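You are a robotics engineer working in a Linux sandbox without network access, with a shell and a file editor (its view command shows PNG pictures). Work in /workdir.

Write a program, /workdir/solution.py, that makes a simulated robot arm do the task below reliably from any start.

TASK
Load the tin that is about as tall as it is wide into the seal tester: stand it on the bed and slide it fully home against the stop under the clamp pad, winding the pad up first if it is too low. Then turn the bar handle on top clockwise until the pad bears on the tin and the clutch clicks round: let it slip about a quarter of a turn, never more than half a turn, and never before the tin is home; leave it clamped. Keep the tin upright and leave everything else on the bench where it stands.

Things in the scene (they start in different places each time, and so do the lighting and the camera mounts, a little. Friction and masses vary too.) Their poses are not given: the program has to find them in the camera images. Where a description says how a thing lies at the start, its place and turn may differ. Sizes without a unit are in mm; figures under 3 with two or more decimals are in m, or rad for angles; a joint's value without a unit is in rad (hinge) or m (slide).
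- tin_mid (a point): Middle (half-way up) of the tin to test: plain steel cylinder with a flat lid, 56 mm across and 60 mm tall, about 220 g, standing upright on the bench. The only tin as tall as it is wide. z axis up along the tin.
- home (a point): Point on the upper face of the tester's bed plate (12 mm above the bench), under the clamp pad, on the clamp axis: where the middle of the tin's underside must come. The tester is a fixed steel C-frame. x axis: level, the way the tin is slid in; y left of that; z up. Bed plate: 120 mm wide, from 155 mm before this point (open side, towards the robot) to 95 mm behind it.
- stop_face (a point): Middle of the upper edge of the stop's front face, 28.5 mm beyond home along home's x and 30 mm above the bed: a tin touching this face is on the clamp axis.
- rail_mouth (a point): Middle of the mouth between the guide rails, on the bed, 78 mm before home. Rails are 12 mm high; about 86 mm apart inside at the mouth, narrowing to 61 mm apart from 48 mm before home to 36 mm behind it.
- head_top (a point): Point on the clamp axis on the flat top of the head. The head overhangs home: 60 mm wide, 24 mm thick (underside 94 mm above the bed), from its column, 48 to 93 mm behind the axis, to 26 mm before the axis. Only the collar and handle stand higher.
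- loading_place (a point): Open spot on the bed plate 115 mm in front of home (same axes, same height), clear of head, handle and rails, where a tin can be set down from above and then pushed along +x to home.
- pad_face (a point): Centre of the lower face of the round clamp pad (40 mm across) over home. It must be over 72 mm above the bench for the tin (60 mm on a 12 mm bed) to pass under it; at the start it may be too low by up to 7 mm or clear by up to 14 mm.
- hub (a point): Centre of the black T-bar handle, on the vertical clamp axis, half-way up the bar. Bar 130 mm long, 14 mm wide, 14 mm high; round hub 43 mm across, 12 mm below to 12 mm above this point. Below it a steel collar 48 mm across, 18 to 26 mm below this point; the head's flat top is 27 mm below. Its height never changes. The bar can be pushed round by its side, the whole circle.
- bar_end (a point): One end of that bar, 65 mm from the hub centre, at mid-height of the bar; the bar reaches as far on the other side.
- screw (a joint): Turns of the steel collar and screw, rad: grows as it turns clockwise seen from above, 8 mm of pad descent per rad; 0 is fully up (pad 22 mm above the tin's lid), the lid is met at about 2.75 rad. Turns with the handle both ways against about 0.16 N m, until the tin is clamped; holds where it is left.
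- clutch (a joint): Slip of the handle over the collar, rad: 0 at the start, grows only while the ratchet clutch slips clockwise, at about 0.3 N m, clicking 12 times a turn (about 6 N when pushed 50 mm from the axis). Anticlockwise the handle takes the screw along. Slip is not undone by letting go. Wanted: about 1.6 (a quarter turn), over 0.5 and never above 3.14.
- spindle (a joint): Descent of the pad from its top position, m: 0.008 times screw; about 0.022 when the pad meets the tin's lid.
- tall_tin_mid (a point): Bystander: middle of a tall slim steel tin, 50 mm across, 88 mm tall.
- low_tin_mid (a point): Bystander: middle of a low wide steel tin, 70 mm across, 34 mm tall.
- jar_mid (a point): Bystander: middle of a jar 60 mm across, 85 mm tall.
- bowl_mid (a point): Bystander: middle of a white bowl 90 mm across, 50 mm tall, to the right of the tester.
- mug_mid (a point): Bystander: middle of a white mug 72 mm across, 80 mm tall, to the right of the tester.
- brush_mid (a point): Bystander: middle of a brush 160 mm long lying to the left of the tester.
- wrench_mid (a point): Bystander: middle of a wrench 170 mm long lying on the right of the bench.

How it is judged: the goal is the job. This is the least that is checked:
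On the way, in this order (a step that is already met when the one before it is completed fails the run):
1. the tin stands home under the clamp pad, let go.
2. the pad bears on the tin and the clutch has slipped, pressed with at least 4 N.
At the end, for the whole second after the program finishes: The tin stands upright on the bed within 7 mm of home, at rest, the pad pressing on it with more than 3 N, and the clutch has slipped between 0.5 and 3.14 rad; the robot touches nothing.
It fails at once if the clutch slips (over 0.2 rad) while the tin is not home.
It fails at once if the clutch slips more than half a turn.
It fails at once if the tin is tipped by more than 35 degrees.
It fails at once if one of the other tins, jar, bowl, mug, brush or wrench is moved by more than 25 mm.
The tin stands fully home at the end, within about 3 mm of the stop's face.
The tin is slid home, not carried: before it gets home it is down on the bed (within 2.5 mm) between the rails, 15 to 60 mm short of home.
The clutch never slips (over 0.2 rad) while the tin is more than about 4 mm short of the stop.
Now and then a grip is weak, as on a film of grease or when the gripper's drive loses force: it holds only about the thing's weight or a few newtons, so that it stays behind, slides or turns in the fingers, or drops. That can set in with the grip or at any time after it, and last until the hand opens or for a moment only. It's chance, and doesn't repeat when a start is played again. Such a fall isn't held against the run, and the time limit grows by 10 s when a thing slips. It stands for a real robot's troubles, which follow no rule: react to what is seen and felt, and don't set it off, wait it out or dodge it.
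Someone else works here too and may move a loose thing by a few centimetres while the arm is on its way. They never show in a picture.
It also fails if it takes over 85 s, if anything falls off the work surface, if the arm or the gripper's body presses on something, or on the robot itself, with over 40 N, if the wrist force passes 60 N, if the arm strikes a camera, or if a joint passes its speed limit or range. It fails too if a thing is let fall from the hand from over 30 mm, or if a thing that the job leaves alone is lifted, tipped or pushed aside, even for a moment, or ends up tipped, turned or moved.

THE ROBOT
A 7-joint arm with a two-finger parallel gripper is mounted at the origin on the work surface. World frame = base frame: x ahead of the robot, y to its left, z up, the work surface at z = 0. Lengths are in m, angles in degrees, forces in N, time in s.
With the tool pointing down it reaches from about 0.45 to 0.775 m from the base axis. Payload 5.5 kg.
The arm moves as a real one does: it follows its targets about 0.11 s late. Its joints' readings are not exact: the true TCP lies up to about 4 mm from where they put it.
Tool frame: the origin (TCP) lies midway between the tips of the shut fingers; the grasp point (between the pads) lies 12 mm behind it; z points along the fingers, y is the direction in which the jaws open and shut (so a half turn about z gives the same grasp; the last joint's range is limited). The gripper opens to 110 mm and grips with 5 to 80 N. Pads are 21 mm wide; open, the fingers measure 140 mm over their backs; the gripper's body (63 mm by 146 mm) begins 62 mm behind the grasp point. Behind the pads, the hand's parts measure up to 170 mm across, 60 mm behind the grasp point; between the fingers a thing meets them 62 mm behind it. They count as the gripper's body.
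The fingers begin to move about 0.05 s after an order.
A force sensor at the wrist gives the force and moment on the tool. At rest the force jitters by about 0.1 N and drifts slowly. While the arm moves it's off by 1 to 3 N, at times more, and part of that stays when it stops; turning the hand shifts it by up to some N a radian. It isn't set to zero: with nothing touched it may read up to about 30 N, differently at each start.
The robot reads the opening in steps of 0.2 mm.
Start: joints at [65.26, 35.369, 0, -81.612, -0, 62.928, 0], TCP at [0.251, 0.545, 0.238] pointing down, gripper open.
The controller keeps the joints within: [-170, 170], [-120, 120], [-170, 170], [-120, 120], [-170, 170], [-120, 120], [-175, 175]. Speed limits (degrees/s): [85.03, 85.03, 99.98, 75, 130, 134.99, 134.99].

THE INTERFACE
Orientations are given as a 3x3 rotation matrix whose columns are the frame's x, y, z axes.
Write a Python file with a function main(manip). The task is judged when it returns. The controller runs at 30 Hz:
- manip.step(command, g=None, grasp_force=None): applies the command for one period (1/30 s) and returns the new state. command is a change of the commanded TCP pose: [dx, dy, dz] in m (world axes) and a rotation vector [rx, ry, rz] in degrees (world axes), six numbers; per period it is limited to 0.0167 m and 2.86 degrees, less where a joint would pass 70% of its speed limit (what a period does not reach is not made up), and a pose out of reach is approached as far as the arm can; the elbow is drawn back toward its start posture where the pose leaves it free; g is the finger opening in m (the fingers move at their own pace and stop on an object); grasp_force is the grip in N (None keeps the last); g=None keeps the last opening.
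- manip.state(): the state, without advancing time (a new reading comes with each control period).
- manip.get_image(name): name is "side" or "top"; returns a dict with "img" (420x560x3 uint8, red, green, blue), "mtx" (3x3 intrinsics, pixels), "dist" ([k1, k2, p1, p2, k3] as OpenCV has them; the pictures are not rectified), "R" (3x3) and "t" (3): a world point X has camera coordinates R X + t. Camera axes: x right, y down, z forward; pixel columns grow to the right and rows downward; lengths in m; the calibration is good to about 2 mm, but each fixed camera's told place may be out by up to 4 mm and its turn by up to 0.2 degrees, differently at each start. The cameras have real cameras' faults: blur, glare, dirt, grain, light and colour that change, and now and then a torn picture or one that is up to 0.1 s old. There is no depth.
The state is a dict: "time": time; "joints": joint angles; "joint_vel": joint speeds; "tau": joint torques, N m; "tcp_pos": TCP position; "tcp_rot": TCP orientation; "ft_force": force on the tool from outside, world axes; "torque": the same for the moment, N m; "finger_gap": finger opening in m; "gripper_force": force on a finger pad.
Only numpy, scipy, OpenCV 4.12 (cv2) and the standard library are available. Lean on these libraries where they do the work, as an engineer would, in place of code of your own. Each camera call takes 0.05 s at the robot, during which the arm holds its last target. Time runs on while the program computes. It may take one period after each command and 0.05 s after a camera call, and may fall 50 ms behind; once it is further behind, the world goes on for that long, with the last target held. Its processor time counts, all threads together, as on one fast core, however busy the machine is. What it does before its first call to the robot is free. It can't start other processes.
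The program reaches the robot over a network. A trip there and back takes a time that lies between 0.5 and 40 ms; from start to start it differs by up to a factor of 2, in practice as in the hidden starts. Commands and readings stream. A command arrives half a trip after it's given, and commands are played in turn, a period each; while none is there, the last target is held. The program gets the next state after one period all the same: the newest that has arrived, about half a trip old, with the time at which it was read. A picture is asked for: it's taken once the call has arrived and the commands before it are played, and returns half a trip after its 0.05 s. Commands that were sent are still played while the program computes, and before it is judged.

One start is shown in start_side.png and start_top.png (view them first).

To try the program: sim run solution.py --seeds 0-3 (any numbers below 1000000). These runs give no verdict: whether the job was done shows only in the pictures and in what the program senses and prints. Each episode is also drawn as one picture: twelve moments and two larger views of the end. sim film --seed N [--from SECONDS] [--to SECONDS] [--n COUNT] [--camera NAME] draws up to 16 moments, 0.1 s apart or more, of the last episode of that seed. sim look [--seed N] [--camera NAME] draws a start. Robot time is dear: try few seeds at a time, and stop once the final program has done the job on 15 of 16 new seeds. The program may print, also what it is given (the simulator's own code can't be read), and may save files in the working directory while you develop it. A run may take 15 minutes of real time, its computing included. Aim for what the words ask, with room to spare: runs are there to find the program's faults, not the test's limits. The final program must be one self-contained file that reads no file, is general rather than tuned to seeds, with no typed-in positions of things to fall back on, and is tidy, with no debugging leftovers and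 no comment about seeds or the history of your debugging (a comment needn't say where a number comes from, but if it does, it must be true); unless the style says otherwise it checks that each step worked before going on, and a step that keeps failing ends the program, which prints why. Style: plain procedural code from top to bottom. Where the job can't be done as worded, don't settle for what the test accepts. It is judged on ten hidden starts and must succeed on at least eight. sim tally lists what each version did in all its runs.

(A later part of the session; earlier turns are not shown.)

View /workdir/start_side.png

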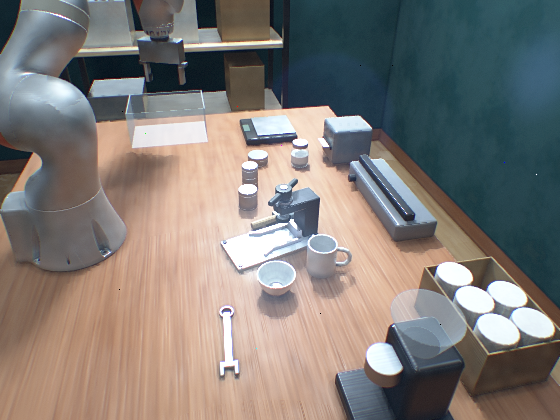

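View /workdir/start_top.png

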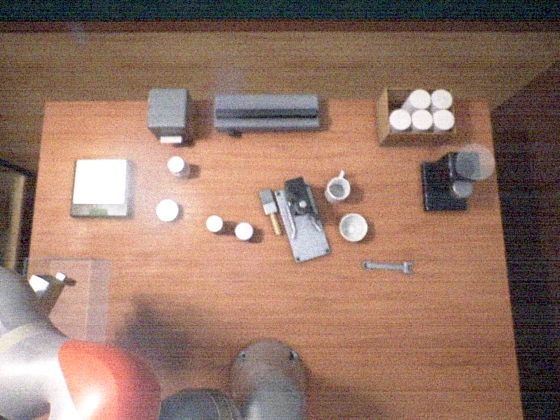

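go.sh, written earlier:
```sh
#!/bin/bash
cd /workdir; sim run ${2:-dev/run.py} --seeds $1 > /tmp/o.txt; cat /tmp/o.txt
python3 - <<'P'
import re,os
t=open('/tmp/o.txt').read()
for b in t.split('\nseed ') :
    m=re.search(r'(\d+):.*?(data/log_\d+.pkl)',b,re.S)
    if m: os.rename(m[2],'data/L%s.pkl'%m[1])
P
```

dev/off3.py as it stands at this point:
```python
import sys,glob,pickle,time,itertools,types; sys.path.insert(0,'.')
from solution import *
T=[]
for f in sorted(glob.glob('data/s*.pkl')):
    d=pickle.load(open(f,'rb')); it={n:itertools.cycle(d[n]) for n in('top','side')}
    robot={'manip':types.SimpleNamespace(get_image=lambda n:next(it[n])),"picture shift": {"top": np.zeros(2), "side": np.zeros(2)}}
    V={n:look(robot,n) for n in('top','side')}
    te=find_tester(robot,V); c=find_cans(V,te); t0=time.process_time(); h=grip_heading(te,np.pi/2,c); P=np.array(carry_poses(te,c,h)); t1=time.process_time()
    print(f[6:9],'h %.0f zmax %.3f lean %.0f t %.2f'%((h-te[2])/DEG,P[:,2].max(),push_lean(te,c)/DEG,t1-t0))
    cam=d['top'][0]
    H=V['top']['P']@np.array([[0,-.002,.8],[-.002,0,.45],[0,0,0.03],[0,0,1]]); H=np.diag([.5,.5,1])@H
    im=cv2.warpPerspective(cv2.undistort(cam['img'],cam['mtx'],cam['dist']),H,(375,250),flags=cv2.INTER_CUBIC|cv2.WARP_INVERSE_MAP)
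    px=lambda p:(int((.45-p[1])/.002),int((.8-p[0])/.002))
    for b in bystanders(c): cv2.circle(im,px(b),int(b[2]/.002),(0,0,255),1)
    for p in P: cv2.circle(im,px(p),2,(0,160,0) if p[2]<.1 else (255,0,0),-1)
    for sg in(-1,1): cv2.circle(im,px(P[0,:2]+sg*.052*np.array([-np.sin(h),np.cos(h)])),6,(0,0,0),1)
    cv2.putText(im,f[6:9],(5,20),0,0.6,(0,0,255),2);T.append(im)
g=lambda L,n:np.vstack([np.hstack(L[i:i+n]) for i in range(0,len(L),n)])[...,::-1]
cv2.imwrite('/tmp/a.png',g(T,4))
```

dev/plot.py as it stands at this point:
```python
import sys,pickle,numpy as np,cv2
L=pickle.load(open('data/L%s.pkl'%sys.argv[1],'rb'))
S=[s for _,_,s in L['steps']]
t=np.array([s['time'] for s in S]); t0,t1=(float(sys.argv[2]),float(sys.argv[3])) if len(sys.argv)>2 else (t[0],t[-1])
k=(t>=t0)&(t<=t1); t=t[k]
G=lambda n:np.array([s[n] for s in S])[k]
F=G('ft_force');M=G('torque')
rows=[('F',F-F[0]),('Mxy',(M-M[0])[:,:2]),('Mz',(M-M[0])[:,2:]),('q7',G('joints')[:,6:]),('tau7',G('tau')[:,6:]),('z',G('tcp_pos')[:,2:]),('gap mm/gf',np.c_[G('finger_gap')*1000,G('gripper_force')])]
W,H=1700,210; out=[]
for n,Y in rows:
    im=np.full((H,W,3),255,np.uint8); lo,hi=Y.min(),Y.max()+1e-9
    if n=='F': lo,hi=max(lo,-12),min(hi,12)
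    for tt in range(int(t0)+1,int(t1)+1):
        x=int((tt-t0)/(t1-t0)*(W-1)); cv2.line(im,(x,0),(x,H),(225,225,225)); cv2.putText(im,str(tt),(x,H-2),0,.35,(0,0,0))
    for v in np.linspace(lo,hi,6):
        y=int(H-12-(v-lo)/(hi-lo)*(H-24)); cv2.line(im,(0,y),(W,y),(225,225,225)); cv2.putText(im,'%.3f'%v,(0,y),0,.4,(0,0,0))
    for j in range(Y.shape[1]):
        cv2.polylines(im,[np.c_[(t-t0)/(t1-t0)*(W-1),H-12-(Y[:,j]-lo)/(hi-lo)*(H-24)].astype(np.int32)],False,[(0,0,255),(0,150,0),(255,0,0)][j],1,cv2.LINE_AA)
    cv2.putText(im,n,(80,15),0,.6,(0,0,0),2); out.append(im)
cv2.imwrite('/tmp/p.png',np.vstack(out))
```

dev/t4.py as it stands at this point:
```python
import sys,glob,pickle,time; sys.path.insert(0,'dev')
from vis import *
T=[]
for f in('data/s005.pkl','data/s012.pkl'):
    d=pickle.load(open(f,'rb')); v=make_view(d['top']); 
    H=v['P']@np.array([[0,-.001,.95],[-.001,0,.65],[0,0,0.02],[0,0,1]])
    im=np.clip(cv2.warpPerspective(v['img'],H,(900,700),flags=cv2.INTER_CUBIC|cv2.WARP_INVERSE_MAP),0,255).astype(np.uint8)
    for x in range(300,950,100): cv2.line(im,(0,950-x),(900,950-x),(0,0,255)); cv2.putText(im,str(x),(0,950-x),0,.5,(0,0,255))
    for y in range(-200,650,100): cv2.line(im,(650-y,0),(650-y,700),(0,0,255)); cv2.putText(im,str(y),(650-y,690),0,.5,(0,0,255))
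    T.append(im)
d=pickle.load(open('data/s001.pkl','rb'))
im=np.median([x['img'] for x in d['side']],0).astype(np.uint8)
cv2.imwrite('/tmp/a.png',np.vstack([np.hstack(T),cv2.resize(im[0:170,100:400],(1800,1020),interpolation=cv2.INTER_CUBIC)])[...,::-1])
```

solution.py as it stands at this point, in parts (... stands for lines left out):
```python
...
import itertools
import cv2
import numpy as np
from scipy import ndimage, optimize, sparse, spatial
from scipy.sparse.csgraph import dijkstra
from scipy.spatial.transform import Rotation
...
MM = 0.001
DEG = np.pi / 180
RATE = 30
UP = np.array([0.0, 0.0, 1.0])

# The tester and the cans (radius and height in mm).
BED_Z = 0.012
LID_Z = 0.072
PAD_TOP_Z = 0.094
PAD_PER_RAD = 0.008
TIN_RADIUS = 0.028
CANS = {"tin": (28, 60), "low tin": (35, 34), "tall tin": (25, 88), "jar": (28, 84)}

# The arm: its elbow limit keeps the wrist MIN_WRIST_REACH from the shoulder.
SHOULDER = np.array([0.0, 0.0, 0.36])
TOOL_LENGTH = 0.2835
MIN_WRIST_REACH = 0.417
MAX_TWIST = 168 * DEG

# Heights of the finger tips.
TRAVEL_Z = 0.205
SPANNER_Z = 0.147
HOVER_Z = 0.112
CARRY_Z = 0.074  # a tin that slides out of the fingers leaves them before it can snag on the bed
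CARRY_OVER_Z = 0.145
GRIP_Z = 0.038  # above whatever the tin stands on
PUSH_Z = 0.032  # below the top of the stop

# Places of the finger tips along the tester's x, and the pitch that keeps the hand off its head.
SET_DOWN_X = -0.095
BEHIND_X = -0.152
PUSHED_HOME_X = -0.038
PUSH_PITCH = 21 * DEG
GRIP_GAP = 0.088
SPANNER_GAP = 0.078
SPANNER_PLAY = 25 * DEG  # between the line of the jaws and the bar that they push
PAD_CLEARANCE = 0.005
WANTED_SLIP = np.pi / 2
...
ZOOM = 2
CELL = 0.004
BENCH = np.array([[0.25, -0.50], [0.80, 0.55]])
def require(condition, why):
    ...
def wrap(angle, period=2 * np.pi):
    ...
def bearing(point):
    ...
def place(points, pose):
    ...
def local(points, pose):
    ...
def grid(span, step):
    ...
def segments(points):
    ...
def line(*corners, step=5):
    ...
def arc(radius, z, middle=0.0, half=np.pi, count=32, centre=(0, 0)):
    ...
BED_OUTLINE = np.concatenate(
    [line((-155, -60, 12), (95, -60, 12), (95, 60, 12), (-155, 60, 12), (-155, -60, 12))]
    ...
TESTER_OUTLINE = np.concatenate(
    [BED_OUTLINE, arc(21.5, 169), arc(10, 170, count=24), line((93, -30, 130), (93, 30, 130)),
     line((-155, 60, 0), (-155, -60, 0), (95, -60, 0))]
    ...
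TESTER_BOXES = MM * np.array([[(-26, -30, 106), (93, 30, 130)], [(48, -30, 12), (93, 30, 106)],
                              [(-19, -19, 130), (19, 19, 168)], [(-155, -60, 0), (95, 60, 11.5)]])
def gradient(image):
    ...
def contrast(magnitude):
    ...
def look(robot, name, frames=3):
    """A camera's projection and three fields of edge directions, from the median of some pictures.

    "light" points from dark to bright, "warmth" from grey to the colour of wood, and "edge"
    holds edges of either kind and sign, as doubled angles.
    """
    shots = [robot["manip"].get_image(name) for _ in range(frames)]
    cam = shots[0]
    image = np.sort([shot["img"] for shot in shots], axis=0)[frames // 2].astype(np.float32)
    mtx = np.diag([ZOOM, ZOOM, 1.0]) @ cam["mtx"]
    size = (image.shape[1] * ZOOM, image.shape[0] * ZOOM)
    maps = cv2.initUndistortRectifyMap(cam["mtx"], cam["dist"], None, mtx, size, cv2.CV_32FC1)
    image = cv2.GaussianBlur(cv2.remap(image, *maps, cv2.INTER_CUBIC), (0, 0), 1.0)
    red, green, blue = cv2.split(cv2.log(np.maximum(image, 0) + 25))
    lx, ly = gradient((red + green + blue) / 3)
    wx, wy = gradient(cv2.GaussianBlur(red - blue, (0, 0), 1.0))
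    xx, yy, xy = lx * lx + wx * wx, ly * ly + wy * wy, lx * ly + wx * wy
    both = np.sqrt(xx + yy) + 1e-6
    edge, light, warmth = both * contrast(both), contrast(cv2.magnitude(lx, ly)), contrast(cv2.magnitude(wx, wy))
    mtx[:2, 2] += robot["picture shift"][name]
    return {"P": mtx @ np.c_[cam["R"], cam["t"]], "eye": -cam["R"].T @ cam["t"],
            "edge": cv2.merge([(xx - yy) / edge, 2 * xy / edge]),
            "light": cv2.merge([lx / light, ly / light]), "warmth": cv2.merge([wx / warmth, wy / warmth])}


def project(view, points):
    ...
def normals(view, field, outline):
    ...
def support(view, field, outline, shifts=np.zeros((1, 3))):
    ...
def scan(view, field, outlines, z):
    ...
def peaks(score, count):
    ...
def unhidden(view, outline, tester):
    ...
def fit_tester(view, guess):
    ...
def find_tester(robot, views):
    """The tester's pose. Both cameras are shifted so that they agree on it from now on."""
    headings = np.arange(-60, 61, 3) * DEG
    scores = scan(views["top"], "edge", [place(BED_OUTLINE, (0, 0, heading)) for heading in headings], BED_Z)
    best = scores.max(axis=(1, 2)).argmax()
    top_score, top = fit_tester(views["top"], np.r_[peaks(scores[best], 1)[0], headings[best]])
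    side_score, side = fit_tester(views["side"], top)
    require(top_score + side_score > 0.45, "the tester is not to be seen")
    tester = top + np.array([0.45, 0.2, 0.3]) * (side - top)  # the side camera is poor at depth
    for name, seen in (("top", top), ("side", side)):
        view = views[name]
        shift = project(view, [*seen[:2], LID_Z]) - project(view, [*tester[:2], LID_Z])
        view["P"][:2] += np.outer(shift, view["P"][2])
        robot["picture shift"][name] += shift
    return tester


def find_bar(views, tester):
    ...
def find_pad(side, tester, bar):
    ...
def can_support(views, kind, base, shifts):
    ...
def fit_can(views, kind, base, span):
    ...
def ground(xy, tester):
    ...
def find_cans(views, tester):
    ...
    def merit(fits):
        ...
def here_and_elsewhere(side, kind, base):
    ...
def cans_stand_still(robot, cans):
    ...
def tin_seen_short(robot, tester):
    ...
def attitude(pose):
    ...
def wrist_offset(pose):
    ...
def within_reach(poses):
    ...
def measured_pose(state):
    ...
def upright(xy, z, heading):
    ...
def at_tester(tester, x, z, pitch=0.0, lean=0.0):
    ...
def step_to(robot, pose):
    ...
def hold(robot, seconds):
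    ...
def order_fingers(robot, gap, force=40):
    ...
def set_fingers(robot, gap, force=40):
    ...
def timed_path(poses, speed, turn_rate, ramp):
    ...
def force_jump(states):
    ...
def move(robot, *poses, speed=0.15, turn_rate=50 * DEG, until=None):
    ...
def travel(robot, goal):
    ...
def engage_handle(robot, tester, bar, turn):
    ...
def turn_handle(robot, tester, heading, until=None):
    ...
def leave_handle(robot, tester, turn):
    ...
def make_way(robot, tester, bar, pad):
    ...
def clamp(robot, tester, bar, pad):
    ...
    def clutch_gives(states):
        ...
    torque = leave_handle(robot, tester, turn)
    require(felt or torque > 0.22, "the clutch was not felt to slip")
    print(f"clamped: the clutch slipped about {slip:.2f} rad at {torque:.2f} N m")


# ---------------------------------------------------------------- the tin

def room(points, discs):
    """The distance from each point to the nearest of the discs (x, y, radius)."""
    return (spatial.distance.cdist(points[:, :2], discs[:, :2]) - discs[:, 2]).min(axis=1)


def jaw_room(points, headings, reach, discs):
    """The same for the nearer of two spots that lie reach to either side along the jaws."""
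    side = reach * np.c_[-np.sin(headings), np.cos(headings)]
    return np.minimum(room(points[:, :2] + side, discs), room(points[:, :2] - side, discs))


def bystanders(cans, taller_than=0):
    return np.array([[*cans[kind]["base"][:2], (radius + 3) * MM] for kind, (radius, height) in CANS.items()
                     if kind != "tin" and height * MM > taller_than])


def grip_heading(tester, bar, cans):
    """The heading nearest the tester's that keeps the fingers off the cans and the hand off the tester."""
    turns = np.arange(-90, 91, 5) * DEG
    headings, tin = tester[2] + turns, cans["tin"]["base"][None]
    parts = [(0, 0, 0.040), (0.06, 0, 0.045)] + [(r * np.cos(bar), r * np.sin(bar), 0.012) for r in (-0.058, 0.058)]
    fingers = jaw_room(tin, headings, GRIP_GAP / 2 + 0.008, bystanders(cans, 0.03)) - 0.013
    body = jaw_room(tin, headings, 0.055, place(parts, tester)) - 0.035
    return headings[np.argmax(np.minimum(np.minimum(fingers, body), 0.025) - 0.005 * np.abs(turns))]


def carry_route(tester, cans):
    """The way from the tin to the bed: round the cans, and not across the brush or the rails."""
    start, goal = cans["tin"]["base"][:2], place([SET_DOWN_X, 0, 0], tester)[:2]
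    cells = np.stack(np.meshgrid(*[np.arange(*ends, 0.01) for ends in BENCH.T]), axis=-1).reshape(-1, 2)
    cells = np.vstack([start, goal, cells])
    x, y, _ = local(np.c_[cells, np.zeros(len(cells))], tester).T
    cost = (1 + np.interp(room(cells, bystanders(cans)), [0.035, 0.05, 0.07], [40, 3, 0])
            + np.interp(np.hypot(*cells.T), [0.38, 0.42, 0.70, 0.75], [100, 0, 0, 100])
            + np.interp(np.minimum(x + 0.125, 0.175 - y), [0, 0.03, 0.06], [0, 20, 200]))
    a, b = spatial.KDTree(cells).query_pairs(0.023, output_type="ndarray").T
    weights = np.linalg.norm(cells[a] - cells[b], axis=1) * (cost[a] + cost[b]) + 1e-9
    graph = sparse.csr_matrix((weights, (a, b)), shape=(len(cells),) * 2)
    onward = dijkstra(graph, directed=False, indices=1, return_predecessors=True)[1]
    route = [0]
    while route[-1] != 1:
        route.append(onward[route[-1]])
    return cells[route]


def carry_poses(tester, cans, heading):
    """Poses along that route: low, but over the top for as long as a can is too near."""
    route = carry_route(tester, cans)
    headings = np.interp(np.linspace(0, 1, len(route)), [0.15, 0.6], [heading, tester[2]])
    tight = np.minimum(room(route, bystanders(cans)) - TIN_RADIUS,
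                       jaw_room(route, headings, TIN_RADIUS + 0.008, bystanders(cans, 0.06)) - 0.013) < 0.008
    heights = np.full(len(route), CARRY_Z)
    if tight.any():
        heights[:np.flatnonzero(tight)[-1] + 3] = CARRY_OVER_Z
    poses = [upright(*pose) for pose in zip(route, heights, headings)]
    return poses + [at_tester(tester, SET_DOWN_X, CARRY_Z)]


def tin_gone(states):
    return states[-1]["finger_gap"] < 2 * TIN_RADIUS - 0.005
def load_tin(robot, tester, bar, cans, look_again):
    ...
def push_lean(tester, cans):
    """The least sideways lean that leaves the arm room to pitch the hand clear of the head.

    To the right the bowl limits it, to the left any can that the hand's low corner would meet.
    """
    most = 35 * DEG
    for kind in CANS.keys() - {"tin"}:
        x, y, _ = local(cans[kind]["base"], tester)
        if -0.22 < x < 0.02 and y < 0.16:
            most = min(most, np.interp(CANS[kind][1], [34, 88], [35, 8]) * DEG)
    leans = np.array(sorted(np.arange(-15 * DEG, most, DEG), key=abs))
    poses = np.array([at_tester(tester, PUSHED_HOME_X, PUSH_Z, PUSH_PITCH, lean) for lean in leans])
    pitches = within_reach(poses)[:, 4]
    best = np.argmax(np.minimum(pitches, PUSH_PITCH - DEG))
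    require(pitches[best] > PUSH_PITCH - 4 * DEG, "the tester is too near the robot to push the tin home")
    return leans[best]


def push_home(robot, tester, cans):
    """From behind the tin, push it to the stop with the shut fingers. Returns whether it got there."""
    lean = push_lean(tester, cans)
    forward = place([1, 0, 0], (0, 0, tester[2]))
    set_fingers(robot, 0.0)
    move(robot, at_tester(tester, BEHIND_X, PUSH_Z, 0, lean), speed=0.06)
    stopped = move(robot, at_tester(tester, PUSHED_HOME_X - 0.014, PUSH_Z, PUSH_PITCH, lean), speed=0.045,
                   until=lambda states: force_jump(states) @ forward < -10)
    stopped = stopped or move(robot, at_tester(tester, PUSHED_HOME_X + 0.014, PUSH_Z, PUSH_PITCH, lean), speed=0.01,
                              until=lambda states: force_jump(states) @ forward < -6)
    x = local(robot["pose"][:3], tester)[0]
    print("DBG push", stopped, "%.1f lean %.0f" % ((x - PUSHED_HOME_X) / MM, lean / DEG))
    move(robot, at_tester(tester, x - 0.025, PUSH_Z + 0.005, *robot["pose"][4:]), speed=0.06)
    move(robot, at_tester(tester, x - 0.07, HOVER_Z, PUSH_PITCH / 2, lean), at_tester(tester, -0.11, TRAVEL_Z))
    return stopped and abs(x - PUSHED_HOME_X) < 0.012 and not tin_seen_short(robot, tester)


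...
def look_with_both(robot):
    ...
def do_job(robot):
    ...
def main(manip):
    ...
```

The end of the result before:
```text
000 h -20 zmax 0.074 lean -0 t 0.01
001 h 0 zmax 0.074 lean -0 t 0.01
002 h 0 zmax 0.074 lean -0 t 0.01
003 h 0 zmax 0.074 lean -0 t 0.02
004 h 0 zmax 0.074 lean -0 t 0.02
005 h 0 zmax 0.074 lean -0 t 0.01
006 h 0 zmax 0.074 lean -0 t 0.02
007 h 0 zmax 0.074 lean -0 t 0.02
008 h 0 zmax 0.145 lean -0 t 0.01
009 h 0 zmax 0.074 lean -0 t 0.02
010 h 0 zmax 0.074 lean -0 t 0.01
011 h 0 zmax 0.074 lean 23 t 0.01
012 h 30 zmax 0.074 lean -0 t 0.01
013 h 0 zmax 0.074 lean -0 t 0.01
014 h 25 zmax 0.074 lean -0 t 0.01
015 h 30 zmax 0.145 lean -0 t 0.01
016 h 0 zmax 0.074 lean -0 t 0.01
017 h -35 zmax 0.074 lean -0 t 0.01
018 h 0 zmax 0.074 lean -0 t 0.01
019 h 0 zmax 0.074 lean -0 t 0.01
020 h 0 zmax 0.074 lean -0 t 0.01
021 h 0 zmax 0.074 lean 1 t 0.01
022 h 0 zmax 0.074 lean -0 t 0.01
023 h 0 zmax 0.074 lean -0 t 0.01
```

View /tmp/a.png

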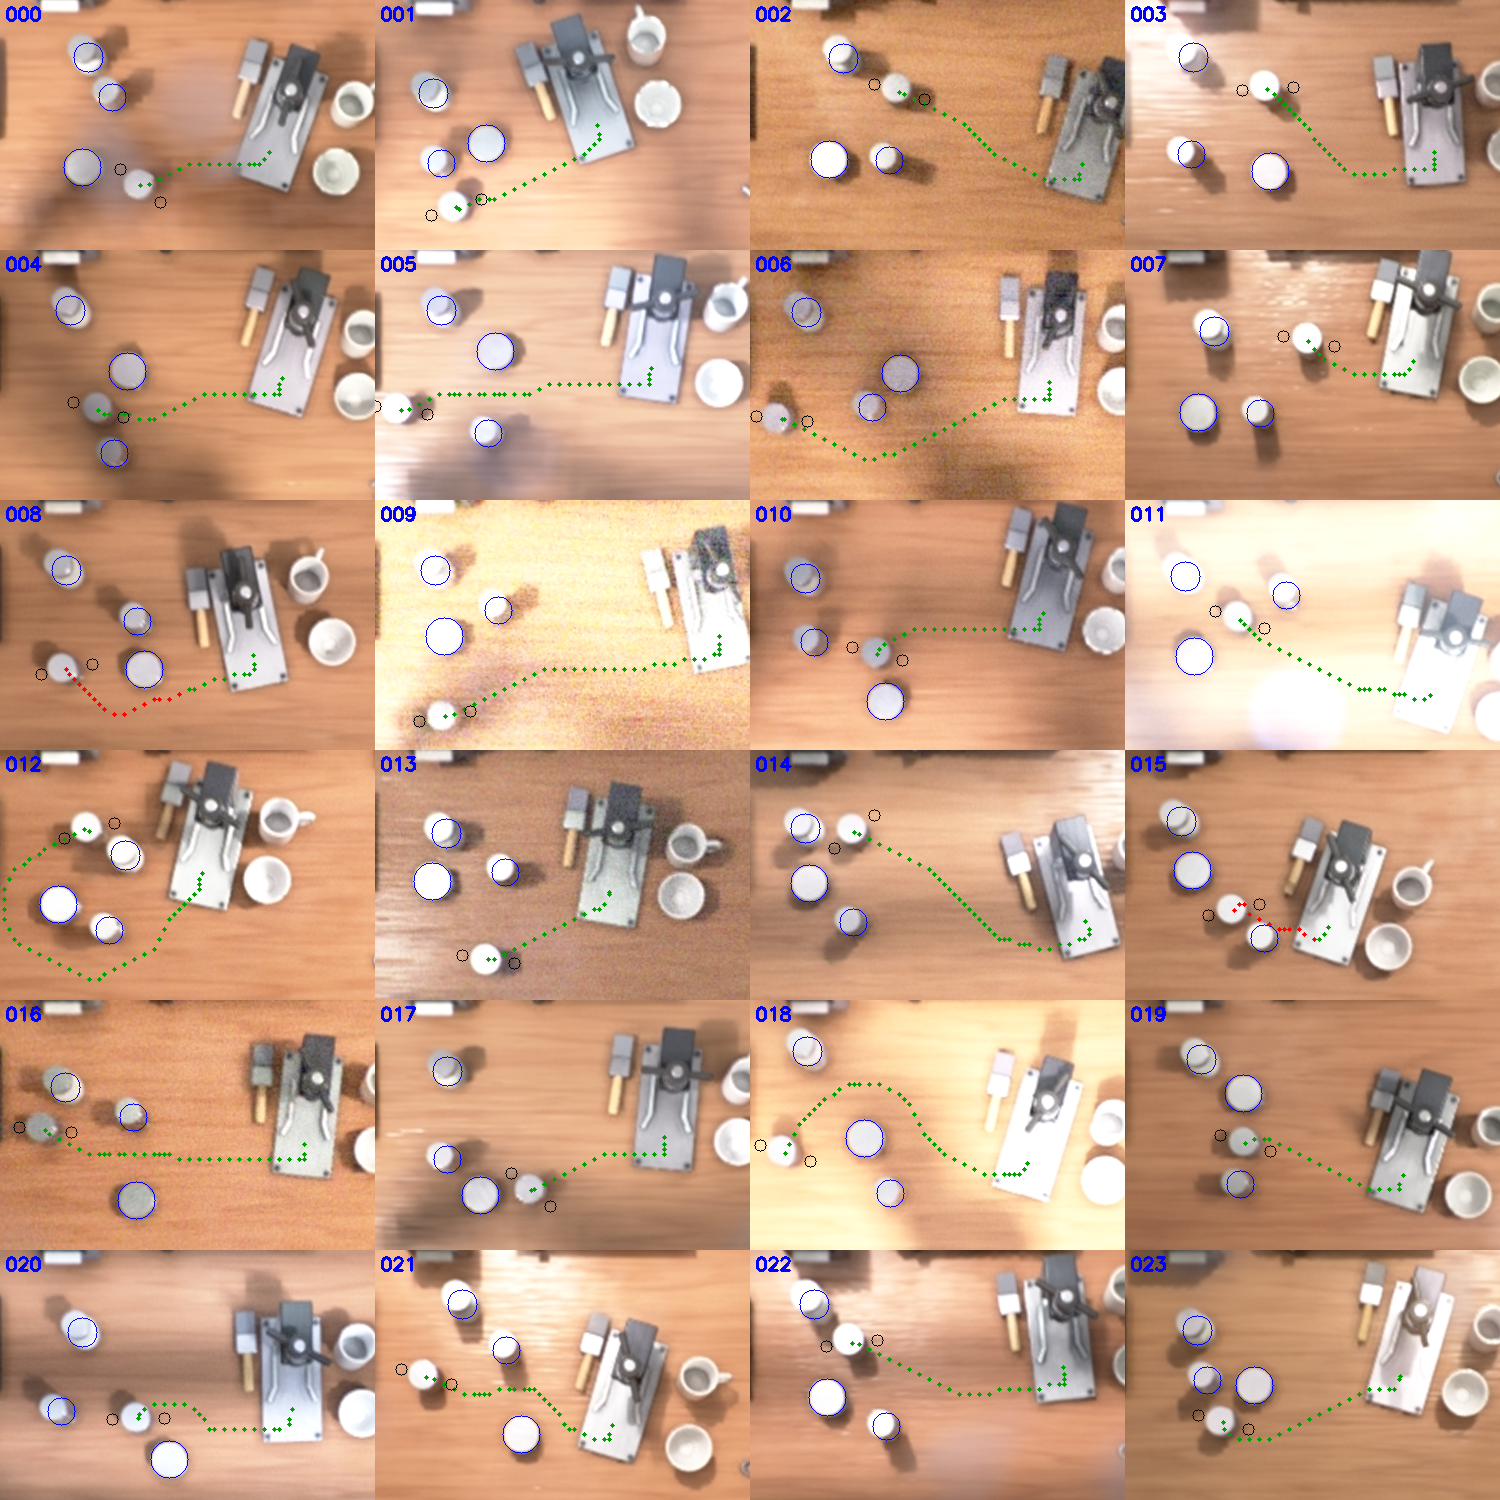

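```bash
cd /workdir; python3 - <<'E'
s=open('solution.py').read()
s=s.replace('''    cost = (1 + np.interp(room(cells, bystanders(cans)), [0.035, 0.05, 0.07], [40, 3, 0])
            + np.interp(np.hypot(*cells.T), [0.38, 0.42, 0.70, 0.75], [100, 0, 0, 100])
            + np.interp(np.minimum(x + 0.125, 0.175 - y), [0, 0.03, 0.06], [0, 20, 200]))''',
'''    farthest = np.max([can["base"][:2] for can in cans.values()] + [goal], axis=0)
    cost = (1 + np.interp(room(cells, bystanders(cans)), [0.035, 0.05, 0.07], [40, 3, 0])
            + np.interp(np.hypot(*cells.T), [0.35, 0.38, 0.42], [100, 4, 0])
            + np.interp((cells - farthest).max(axis=1), [0.01, 0.03], [0, 200])
            + np.interp(np.minimum(x + 0.125, 0.175 - y), [0, 0.03, 0.06], [0, 20, 200]))''')
s=s.replace('''"""The way from the tin to the bed: round the cans, and not across the brush or the rails."""''','''"""The cheapest way from the tin to the bed.

    It keeps off the cans, the robot's base, the bench beyond the cans, and the brush and rails.
    """''')
i=s.index('    tight = np.minimum'); j=s.index('    poses = [upright(*pose)')
s=s[:i]+'''    heights = np.full(len(route), CARRY_Z)
    for kind in BYSTANDERS:
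        disc, height = discs(cans, [kind]), CANS[kind][1] * MM
        free = room(route, disc) - TIN_RADIUS
        if height > CARRY_Z - 0.01:
            free = np.minimum(free, jaw_room(route, headings, TIN_RADIUS + 0.008, disc) - 0.013)
        heights = np.maximum(heights, (free < 0.010) * (height + GRIP_Z + 0.018))
    heights = ndimage.maximum_filter1d(heights, 7)
'''+s[j:]
i=s.index('def bystanders'); j=s.index('def grip_heading')
s=s[:i]+'''def discs(cans, kinds=BYSTANDERS):
    """The cans' footprints, a little enlarged because the jar is wider than its lid."""
    return np.array([[*cans[kind]["base"][:2], (CANS[kind][0] + 3) * MM] for kind in kinds])


'''+s[j:]
s=s.replace('bystanders(cans, 0.03)','discs(cans)').replace('bystanders(cans)','discs(cans)')
s=s.replace('def room(points, discs):','def room(points, obstacles):').replace('nearest of the discs (x, y, radius)','nearest of the obstacles (x, y, radius)').replace('cdist(points[:, :2], discs[:, :2]) - discs[:, 2]','cdist(points[:, :2], obstacles[:, :2]) - obstacles[:, 2]')
s=s.replace('headings, reach, discs)','headings, reach, obstacles)').replace('side, discs)','side, obstacles)')
s=s.replace('CARRY_OVER_Z = 0.145\n','').replace('CANS.keys() - {"tin"}','BYSTANDERS')
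s=s.replace('"jar": (28, 84)}\n','"jar": (28, 84)}\nBYSTANDERS = ("low tin", "tall tin", "jar")\n')
s=s.replace('low, but over the top for as long as a can is too near','low, but over the top of any can that is too near')
open('solution.py','w').write(s)
E
sed -i 's/bystanders(c)/discs(c)/; s/p\[2\]<.1 /p[2]<.075 /' dev/off3.py; python3 dev/off3.py | grep -v 0.074; time dev/go.sh 11-12; dev/go.sh 15
```

```text
012 h 30 zmax 0.140 lean -0 t 0.02
015 h 30 zmax 0.144 lean -0 t 0.02
seed 11: ran (38.31 s, 0.91 s of it while the program computed)
  peaks (forces smoothed over 0.04 s; joint_speed as a share of its limit): {'wrist_N': 13.19, 'joint_speed': 0.7}
  printed:
    the pad stands +10.5 mm from the height of the lid
    DBG tester [ 0.499 -0.191 -0.333] 98.0
    DBG tin [0.56  0.219 0.   ] heading 0 lift 0.074
    DBG still tin 2.10 1.19 was 2.16
    DBG still low tin 2.11 1.41 was 2.25
    DBG still tall tin 2.05 1.10 was 2.04
    DBG still jar 1.64 1.15 was 1.57
    DBG set down z 0.0497
    DBG resync [-0.0002  0.0002  0.0015  0.0021 -0.0075 -0.0414]
    DBG push True 2.0 lean 23
    DBG home 0.0 0.57 0.09
    the tin is home
    DBG onset True -1.6
    DBG released 0.261
    clamped: the clutch slipped about 1.57 rad at 0.26 N m
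    data/log_588145.pkl
seed 12: ran (36.53 s, 0.83 s of it while the program computed)
  peaks (forces smoothed over 0.04 s; joint_speed as a share of its limit): {'wrist_N': 12.0, 'joint_speed': 0.53}
  printed:
    the pad stands +6.5 mm from the height of the lid
    DBG tester [ 0.646  0.023 -0.229] 70.0
    DBG tin [0.638 0.272 0.   ] heading 30 lift 0.074
    DBG still tin 1.17 1.08 was 1.23
    DBG still low tin 1.22 0.88 was 1.20
    DBG still tall tin 1.80 1.01 was 1.82
    DBG still jar 1.73 1.22 was 1.81
    DBG set down z 0.0496
    DBG push True 3.3 lean -0
    DBG home 0.0 0.59 0.21
    the tin is home
    DBG onset True 0.8
    DBG released 0.378
    clamped: the clutch slipped about 1.57 rad at 0.38 N m
    data/log_480936.pkl
seed 11 drawn, picture: /workdir/pics/film_27_11.png
seed 12 drawn, picture: /workdir/pics/film_27_12.png
2 run
seed 15: ran (47.22 s, 0.83 s of it while the program computed)
  peaks (forces smoothed over 0.04 s; joint_speed as a share of its limit): {'wrist_N': 12.92, 'joint_speed': 0.41}
  printed:
    the pad stands +2.0 mm from the height of the lid
    DBG tester [ 0.536  0.014 -0.324] 38.0
    DBG released 0.163
    wound the pad by +7.2 mm
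    DBG tin [0.48  0.231 0.   ] heading 30 lift 0.074
    DBG still tin 1.67 1.46 was 1.54
    DBG still low tin 1.35 0.73 was 1.33
    DBG still tall tin 1.94 1.45 was 1.92
    DBG still jar 1.38 1.40 was 1.23
    DBG set down z 0.0493
    DBG push True 1.4 lean -0
    DBG home 0.0 0.92 0.20
    the tin is home
    DBG onset True 1.1
    DBG released 0.238
    clamped: the clutch slipped about 1.57 rad at 0.24 N m
    data/log_296781.pkl
seed 15 drawn, picture: /workdir/pics/film_28_15.png
1 run

real	0m50.187s
user	0m0.090s
sys	0m0.018s
```

```bash
cd /workdir; cat > dev/ends.py <<'E'
import sys,pickle,numpy as np,cv2,itertools,types; sys.path.insert(0,'.')
from solution import *
T=[]
for sd in sys.argv[1:]:
    L=pickle.load(open('data/L%s.pkl'%sd,'rb')); it=iter(d for _,_,d in L['imgs'])
    robot={'manip':types.SimpleNamespace(get_image=lambda n:next(it)),"picture shift": {"top": np.zeros(2), "side": np.zeros(2)}}
    V=look_with_both(robot); te=find_tester(robot,V); c=(project(V['side'],place([-.02,0,.08],te))/2).astype(int)
    for ims in(L['imgs'][5:8],L['imgs'][-3:]):
        im=np.median([d['img'] for _,_,d in ims],0).astype(np.uint8)
        im=cv2.resize(im[c[1]-50:c[1]+50,c[0]-50:c[0]+50],None,fx=4.5,fy=4.5,interpolation=cv2.INTER_CUBIC); cv2.putText(im,sd,(5,20),0,.7,(0,0,255),2); T.append(im)
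    S=[s for _,_,s in L['steps']]; print(sd,'max|q|',np.abs([s['joints'] for s in S]).max(0).round(1))
while len(T)%4: T.append(T[0]*0)
cv2.imwrite('/tmp/a.png',np.vstack([np.hstack(T[i:i+4]) for i in range(0,len(T),4)])[...,::-1])
E
python3 dev/ends.py 11 12 15; python3 dev/plot.py 11; sim film --seed 11 --from 13 --to 27 --n 12; sim tally
```

View /tmp/a.png

View /tmp/p.png

```text
11 max|q| [ 65.3  52.4  34.8 119.2  18.8  62.9 118.1]
12 max|q| [ 65.3  62.   16.5 105.8  14.5  68.1 139.9]
15 max|q| [ 65.3  46.5  27.5 119.2  17.6  62.9 142.1]
picture: /workdir/pics/part_0_11.png
version 1, dev/cap.py: 2 runs, on seeds 0-1; peak wrist force 0 N, highest fall 0 mm, largest shift of a thing to be left alone 0 mm
version 2, dev/cap.py: 22 runs, on seeds 2-23; peak wrist force 0 N, highest fall 0 mm, largest shift of a thing to be left alone 0 mm
version 3, dev/run.py: 1 runs, on seeds 0; peak wrist force 55 N, highest fall 0 mm, largest shift of a thing to be left alone 0 mm
version 4, dev/run.py: 3 runs, on seeds 11-12,15; peak wrist force 13 N, highest fall 0 mm, largest shift of a thing to be left alone 0 mm
The program as it stands hasn't run.
```

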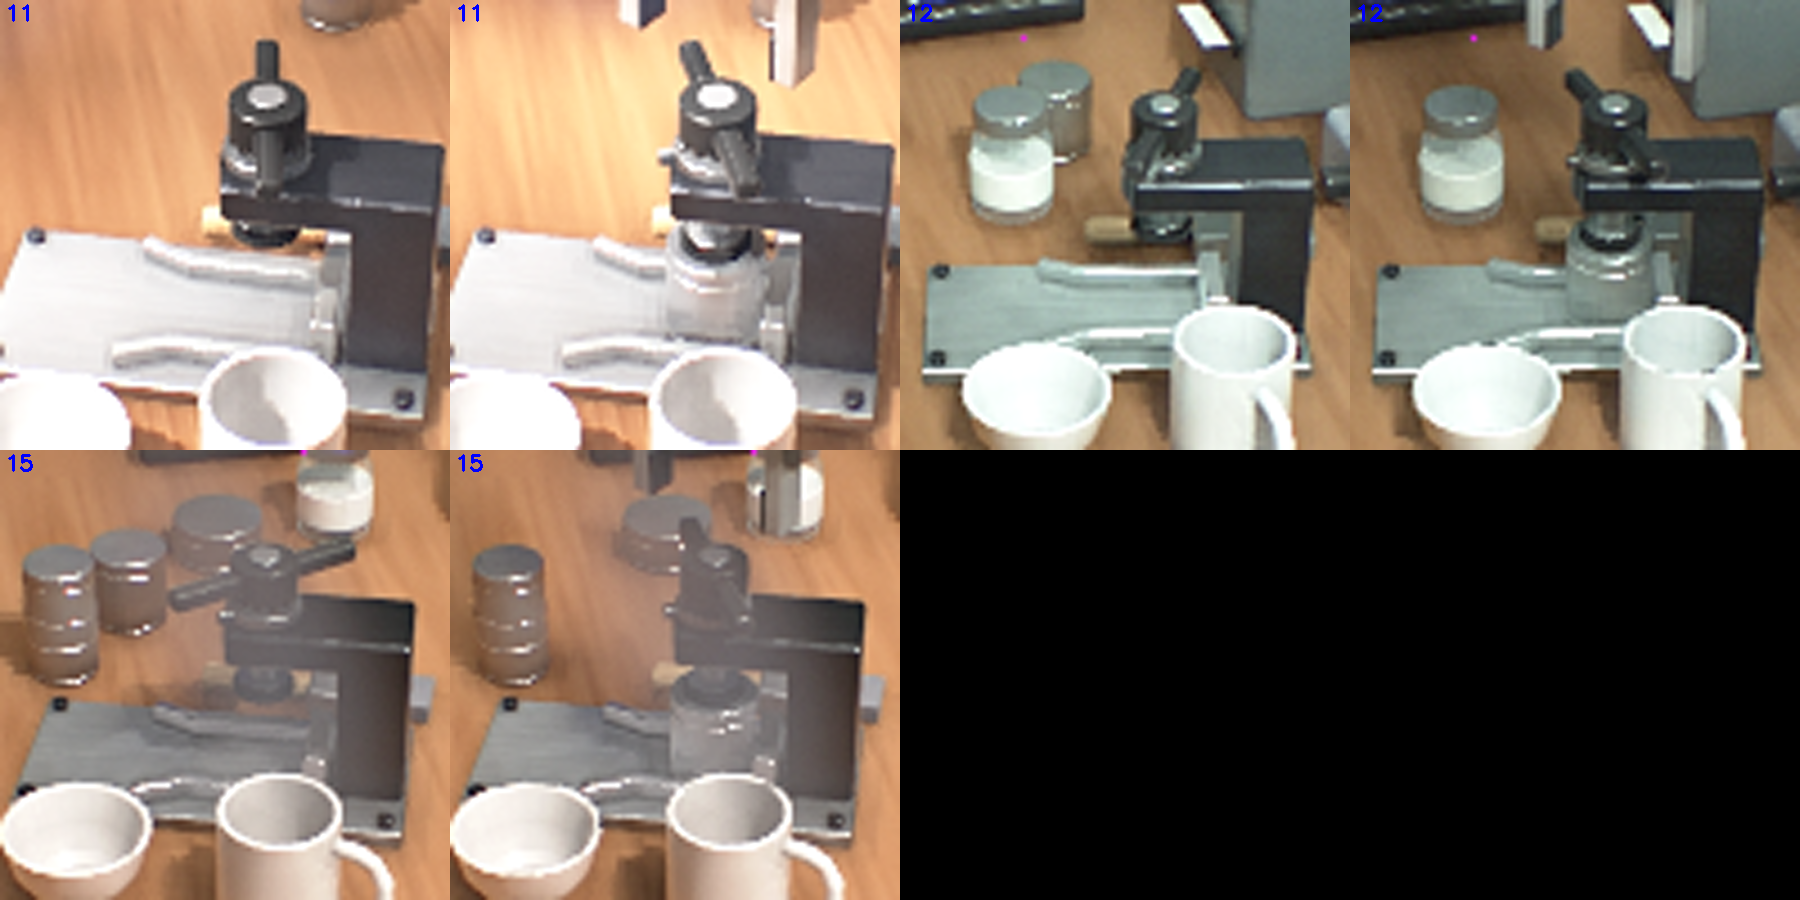

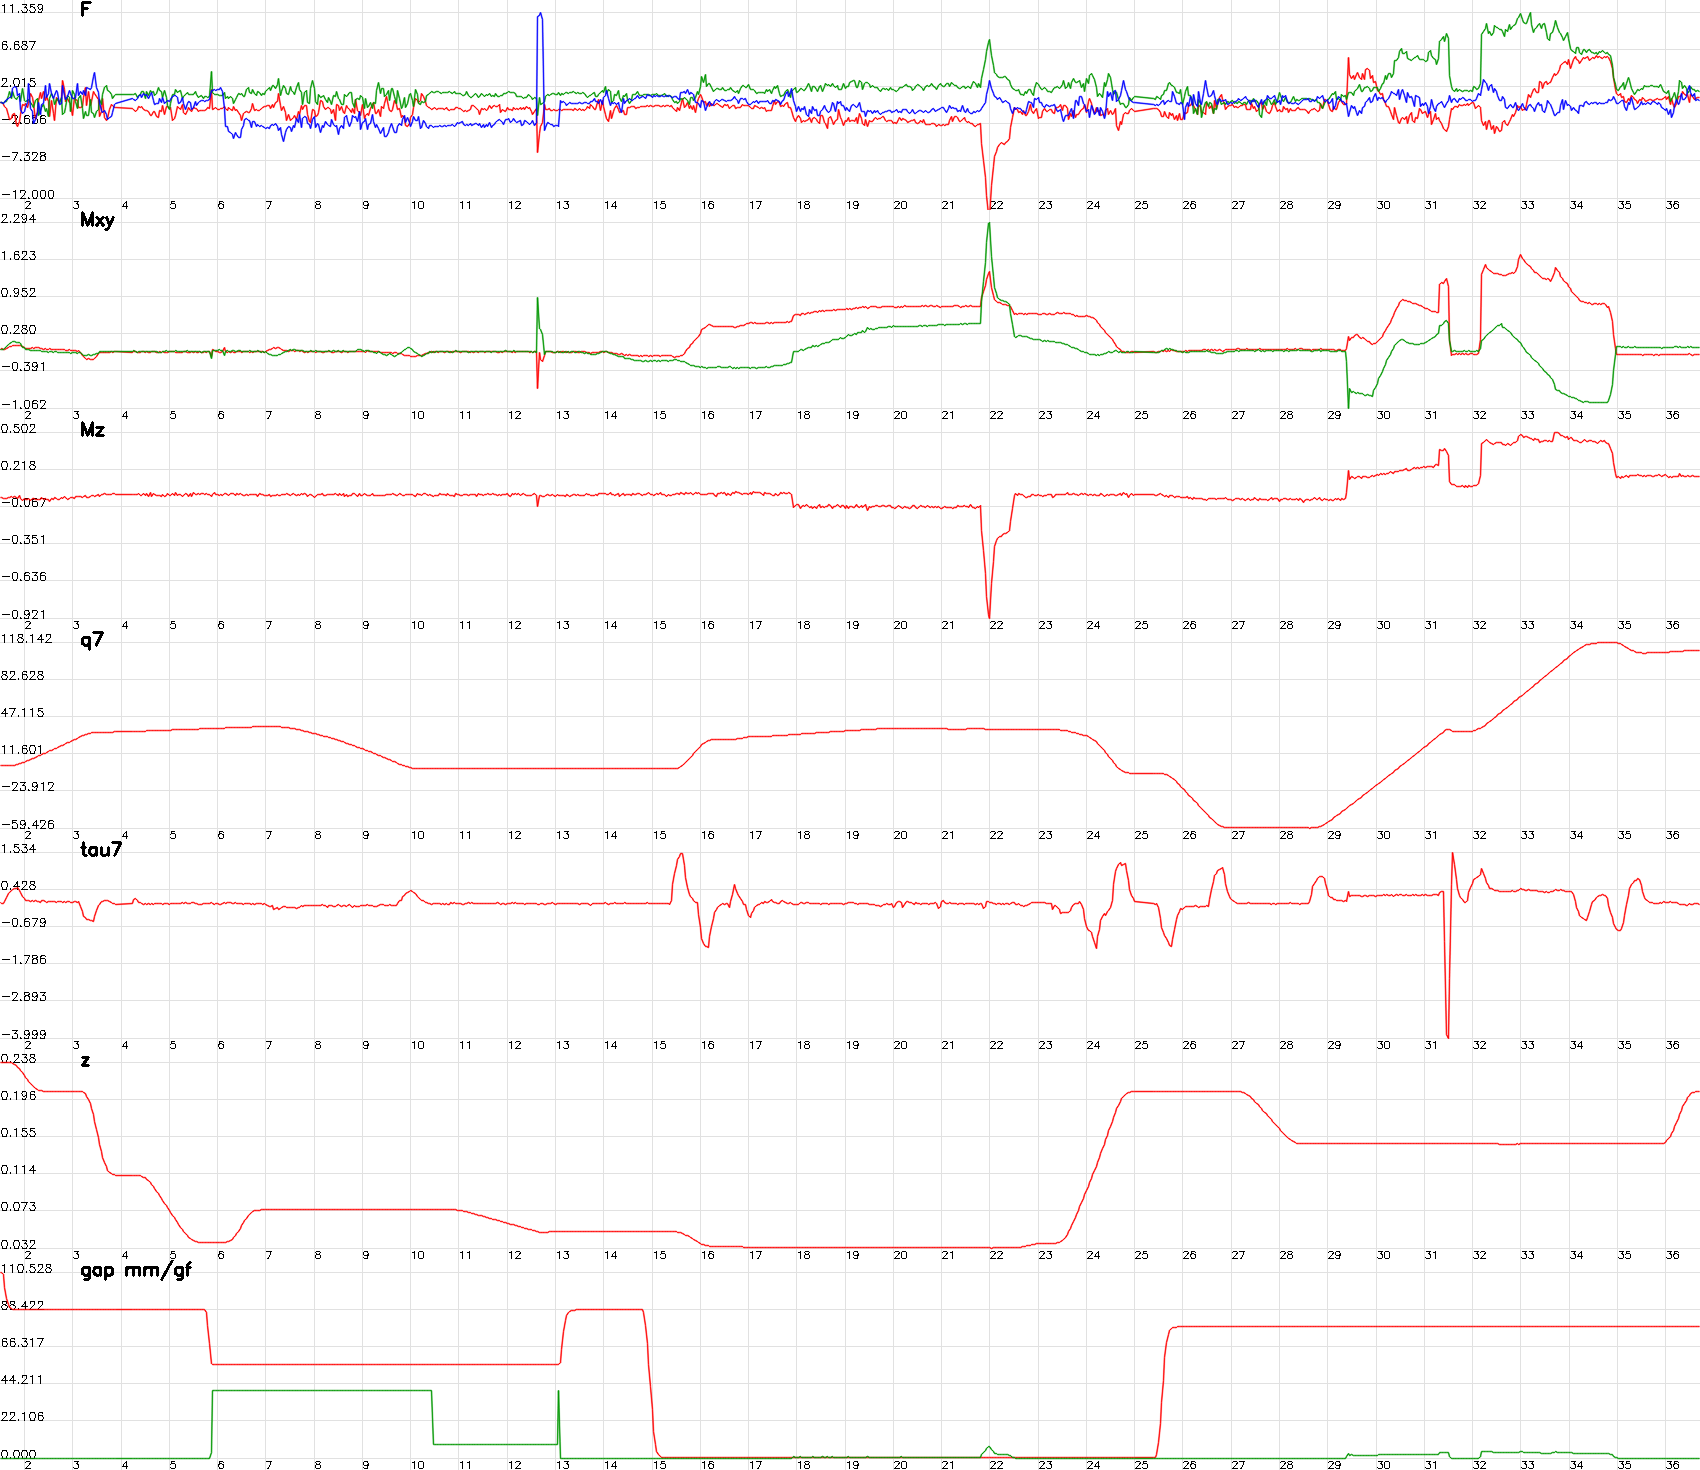

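```bash
cd /workdir; python3 - <<'E'
s=open('solution.py').read()
s=s.replace('PUSH_Z, 0, lean), speed=0.06)','PUSH_Z, 0, lean), speed=0.06, turn_rate=25 * DEG)')
s=s.replace('at_tester(tester, -0.11, TRAVEL_Z))','at_tester(tester, -0.11, TRAVEL_Z),\n         turn_rate=25 * DEG)')
open('solution.py','w').write(s)
E
time dev/go.sh 1-8 | grep -v -e 'still [ljt][oa]' -e data/log -e drawn
```

```text
seed 1: ran (35.52 s, 0.9 s of it while the program computed)
  peaks (forces smoothed over 0.04 s; joint_speed as a share of its limit): {'wrist_N': 14.71, 'joint_speed': 0.45}
  printed:
    the pad stands +7.5 mm from the height of the lid
    DBG tester [0.639 0.034 0.309] 76.0
    DBG tin [0.386 0.287 0.   ] heading 0 lift 0.074
    DBG still tin 2.25 1.45 was 2.27
    DBG set down z 0.0502
    DBG push True 3.8 lean -0
    DBG home 0.002 1.13 0.29
    the tin is home
    DBG onset True -1.4
    DBG released 0.262
    clamped: the clutch slipped about 1.57 rad at 0.26 N m
seed 2: ran (54.76 s, 1.46 s of it while the program computed)
  peaks (forces smoothed over 0.04 s; joint_speed as a share of its limit): {'wrist_N': 13.52, 'joint_speed': 0.36}; upsets: ['tin was moved 19 mm at 13.5 s']
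  printed:
    the pad stands +2.0 mm from the height of the lid
    DBG tester [ 0.562 -0.242 -0.288] 34.0
    DBG released 0.170
    wound the pad by +7.7 mm
    DBG tin [0.616 0.151 0.   ] heading 0 lift 0.074
    DBG still tin 0.63 2.17 was 2.09
    something seems to have been moved
    DBG tin [0.632 0.142 0.   ] heading 0 lift 0.074
    DBG still tin 2.22 1.40 was 2.20
    DBG set down z 0.0498
    DBG push True -3.7 lean -0
    DBG home 0.001 1.16 0.38
    the tin is home
    DBG onset True -5.8
    DBG released 0.300
    clamped: the clutch slipped about 1.57 rad at 0.30 N m
seed 3: ran (45.81 s, 1.46 s of it while the program computed)
  peaks (forces smoothed over 0.04 s; joint_speed as a share of its limit): {'wrist_N': 16.52, 'joint_speed': 0.35}; upsets: ['tin was moved 25 mm at 3.0 s']
  printed:
    the pad stands +11.5 mm from the height of the lid
    DBG tester [ 0.59  -0.164  0.061] 106.0
    DBG tin [0.622 0.164 0.   ] heading 0 lift 0.074
    DBG still tin 0.26 2.17 was 2.14
    something seems to have been moved
    DBG tin [0.609 0.185 0.   ] heading 0 lift 0.074
    DBG still tin 2.19 1.71 was 2.31
    DBG set down z 0.0497
    DBG push True 0.9 lean -0
    DBG home 0.002 0.77 0.48
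    the tin is home
    DBG onset True -3.4
    DBG released 0.249
    clamped: the clutch slipped about 1.57 rad at 0.25 N m
seed 4: ran (47.1 s, 0.7 s of it while the program computed)
  peaks (forces smoothed over 0.04 s; joint_speed as a share of its limit): {'wrist_N': 16.17, 'joint_speed': 0.38}
  printed:
    the pad stands +1.5 mm from the height of the lid
    DBG tester [ 0.633 -0.143 -0.299] 32.0
    DBG released 0.165
    wound the pad by +8.2 mm
    DBG tin [0.48  0.252 0.   ] heading 0 lift 0.074
    DBG still tin 1.59 1.36 was 1.56
    DBG set down z 0.0502
    DBG push True 3.7 lean -0
    DBG home -0.001 0.71 0.20
    the tin is home
    DBG onset True -1.0
    DBG released 0.281
    clamped: the clutch slipped about 1.57 rad at 0.28 N m
seed 5: ran (38.23 s, 1.22 s of it while the program computed)
  peaks (forces smoothed over 0.04 s; joint_speed as a share of its limit): {'wrist_N': 15.23, 'joint_speed': 0.38}
  printed:
    the pad stands +12.5 mm from the height of the lid
    DBG tester [ 0.657 -0.118 -0.157] 112.0
    DBG tin [0.479 0.397 0.   ] heading 0 lift 0.074
    DBG still tin 1.27 1.03 was 1.32
    DBG set down z 0.0500
    DBG push True 2.7 lean -0
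    DBG home 0.002 1.03 0.18
    the tin is home
    DBG onset True -16.9
    DBG released 0.297
    clamped: the clutch slipped about 1.57 rad at 0.30 N m
seed 6: ran (60.91 s, 1.28 s of it while the program computed)
  peaks (forces smoothed over 0.04 s; joint_speed as a share of its limit): {'wrist_N': 17.06, 'joint_speed': 0.36}
  printed:
    the pad stands -6.0 mm from the height of the lid
    DBG tester [ 0.63  -0.157 -0.093] 158.0
    DBG released 0.147
    wound the pad by +15.7 mm
    DBG tin [0.461 0.386 0.   ] heading 0 lift 0.074
    DBG still tin 1.69 1.18 was 1.78
    the tin stayed behind
    DBG tin [0.461 0.382 0.   ] heading 0 lift 0.074
    DBG set down z 0.0498
    DBG push True 1.2 lean -0
    DBG home 0.002 1.35 0.49
    the tin is home
    DBG onset True -2.9
    DBG released 0.165
    clamped: the clutch slipped about 1.57 rad at 0.16 N m
seed 7: ran (35.27 s, 0.97 s of it while the program computed)
  peaks (forces smoothed over 0.04 s; joint_speed as a share of its limit): {'wrist_N': 12.84, 'joint_speed': 0.52}
  printed:
    the pad stands +7.5 mm from the height of the lid
    DBG tester [ 0.671 -0.144 -0.194] 76.0
    DBG tin [0.617 0.082 0.   ] heading 0 lift 0.074
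    DBG still tin 2.07 1.18 was 2.14
    DBG set down z 0.0542
    DBG push True 0.5 lean -0
    DBG home 0.0 1.11 0.34
    the tin is home
    DBG onset True -2.7
    DBG released 0.230
    clamped: the clutch slipped about 1.57 rad at 0.23 N m
seed 8: ran (56.68 s, 1.27 s of it while the program computed)
  peaks (forces smoothed over 0.04 s; joint_speed as a share of its limit): {'wrist_N': 42.47, 'joint_speed': 0.37}; upsets: ['tin was moved 16 mm at 14.5 s']
  printed:
    the pad stands -3.5 mm from the height of the lid
    DBG tester [ 0.582 -0.039  0.196] 176.0
    DBG released 0.185
    wound the pad by +13.2 mm
    DBG tin [0.461 0.317 0.   ] heading 0 lift 0.074
    DBG still tin 1.78 1.99 was 2.15
    something seems to have been moved
    DBG tin [0.47 0.33 0.  ] heading 0 lift 0.074
    DBG still tin 2.09 1.33 was 2.15
    DBG set down z 0.0497
    DBG push True -58.3 lean -0
    the tin is not home
    DBG push True -57.8 lean -0
    the tin is not home
    DBG push True -56.4 lean -0
    the tin is not home
    stopped: the tin does not slide home
8 run

real	2m21.744s
user	0m0.080s
sys	0m0.023s
```

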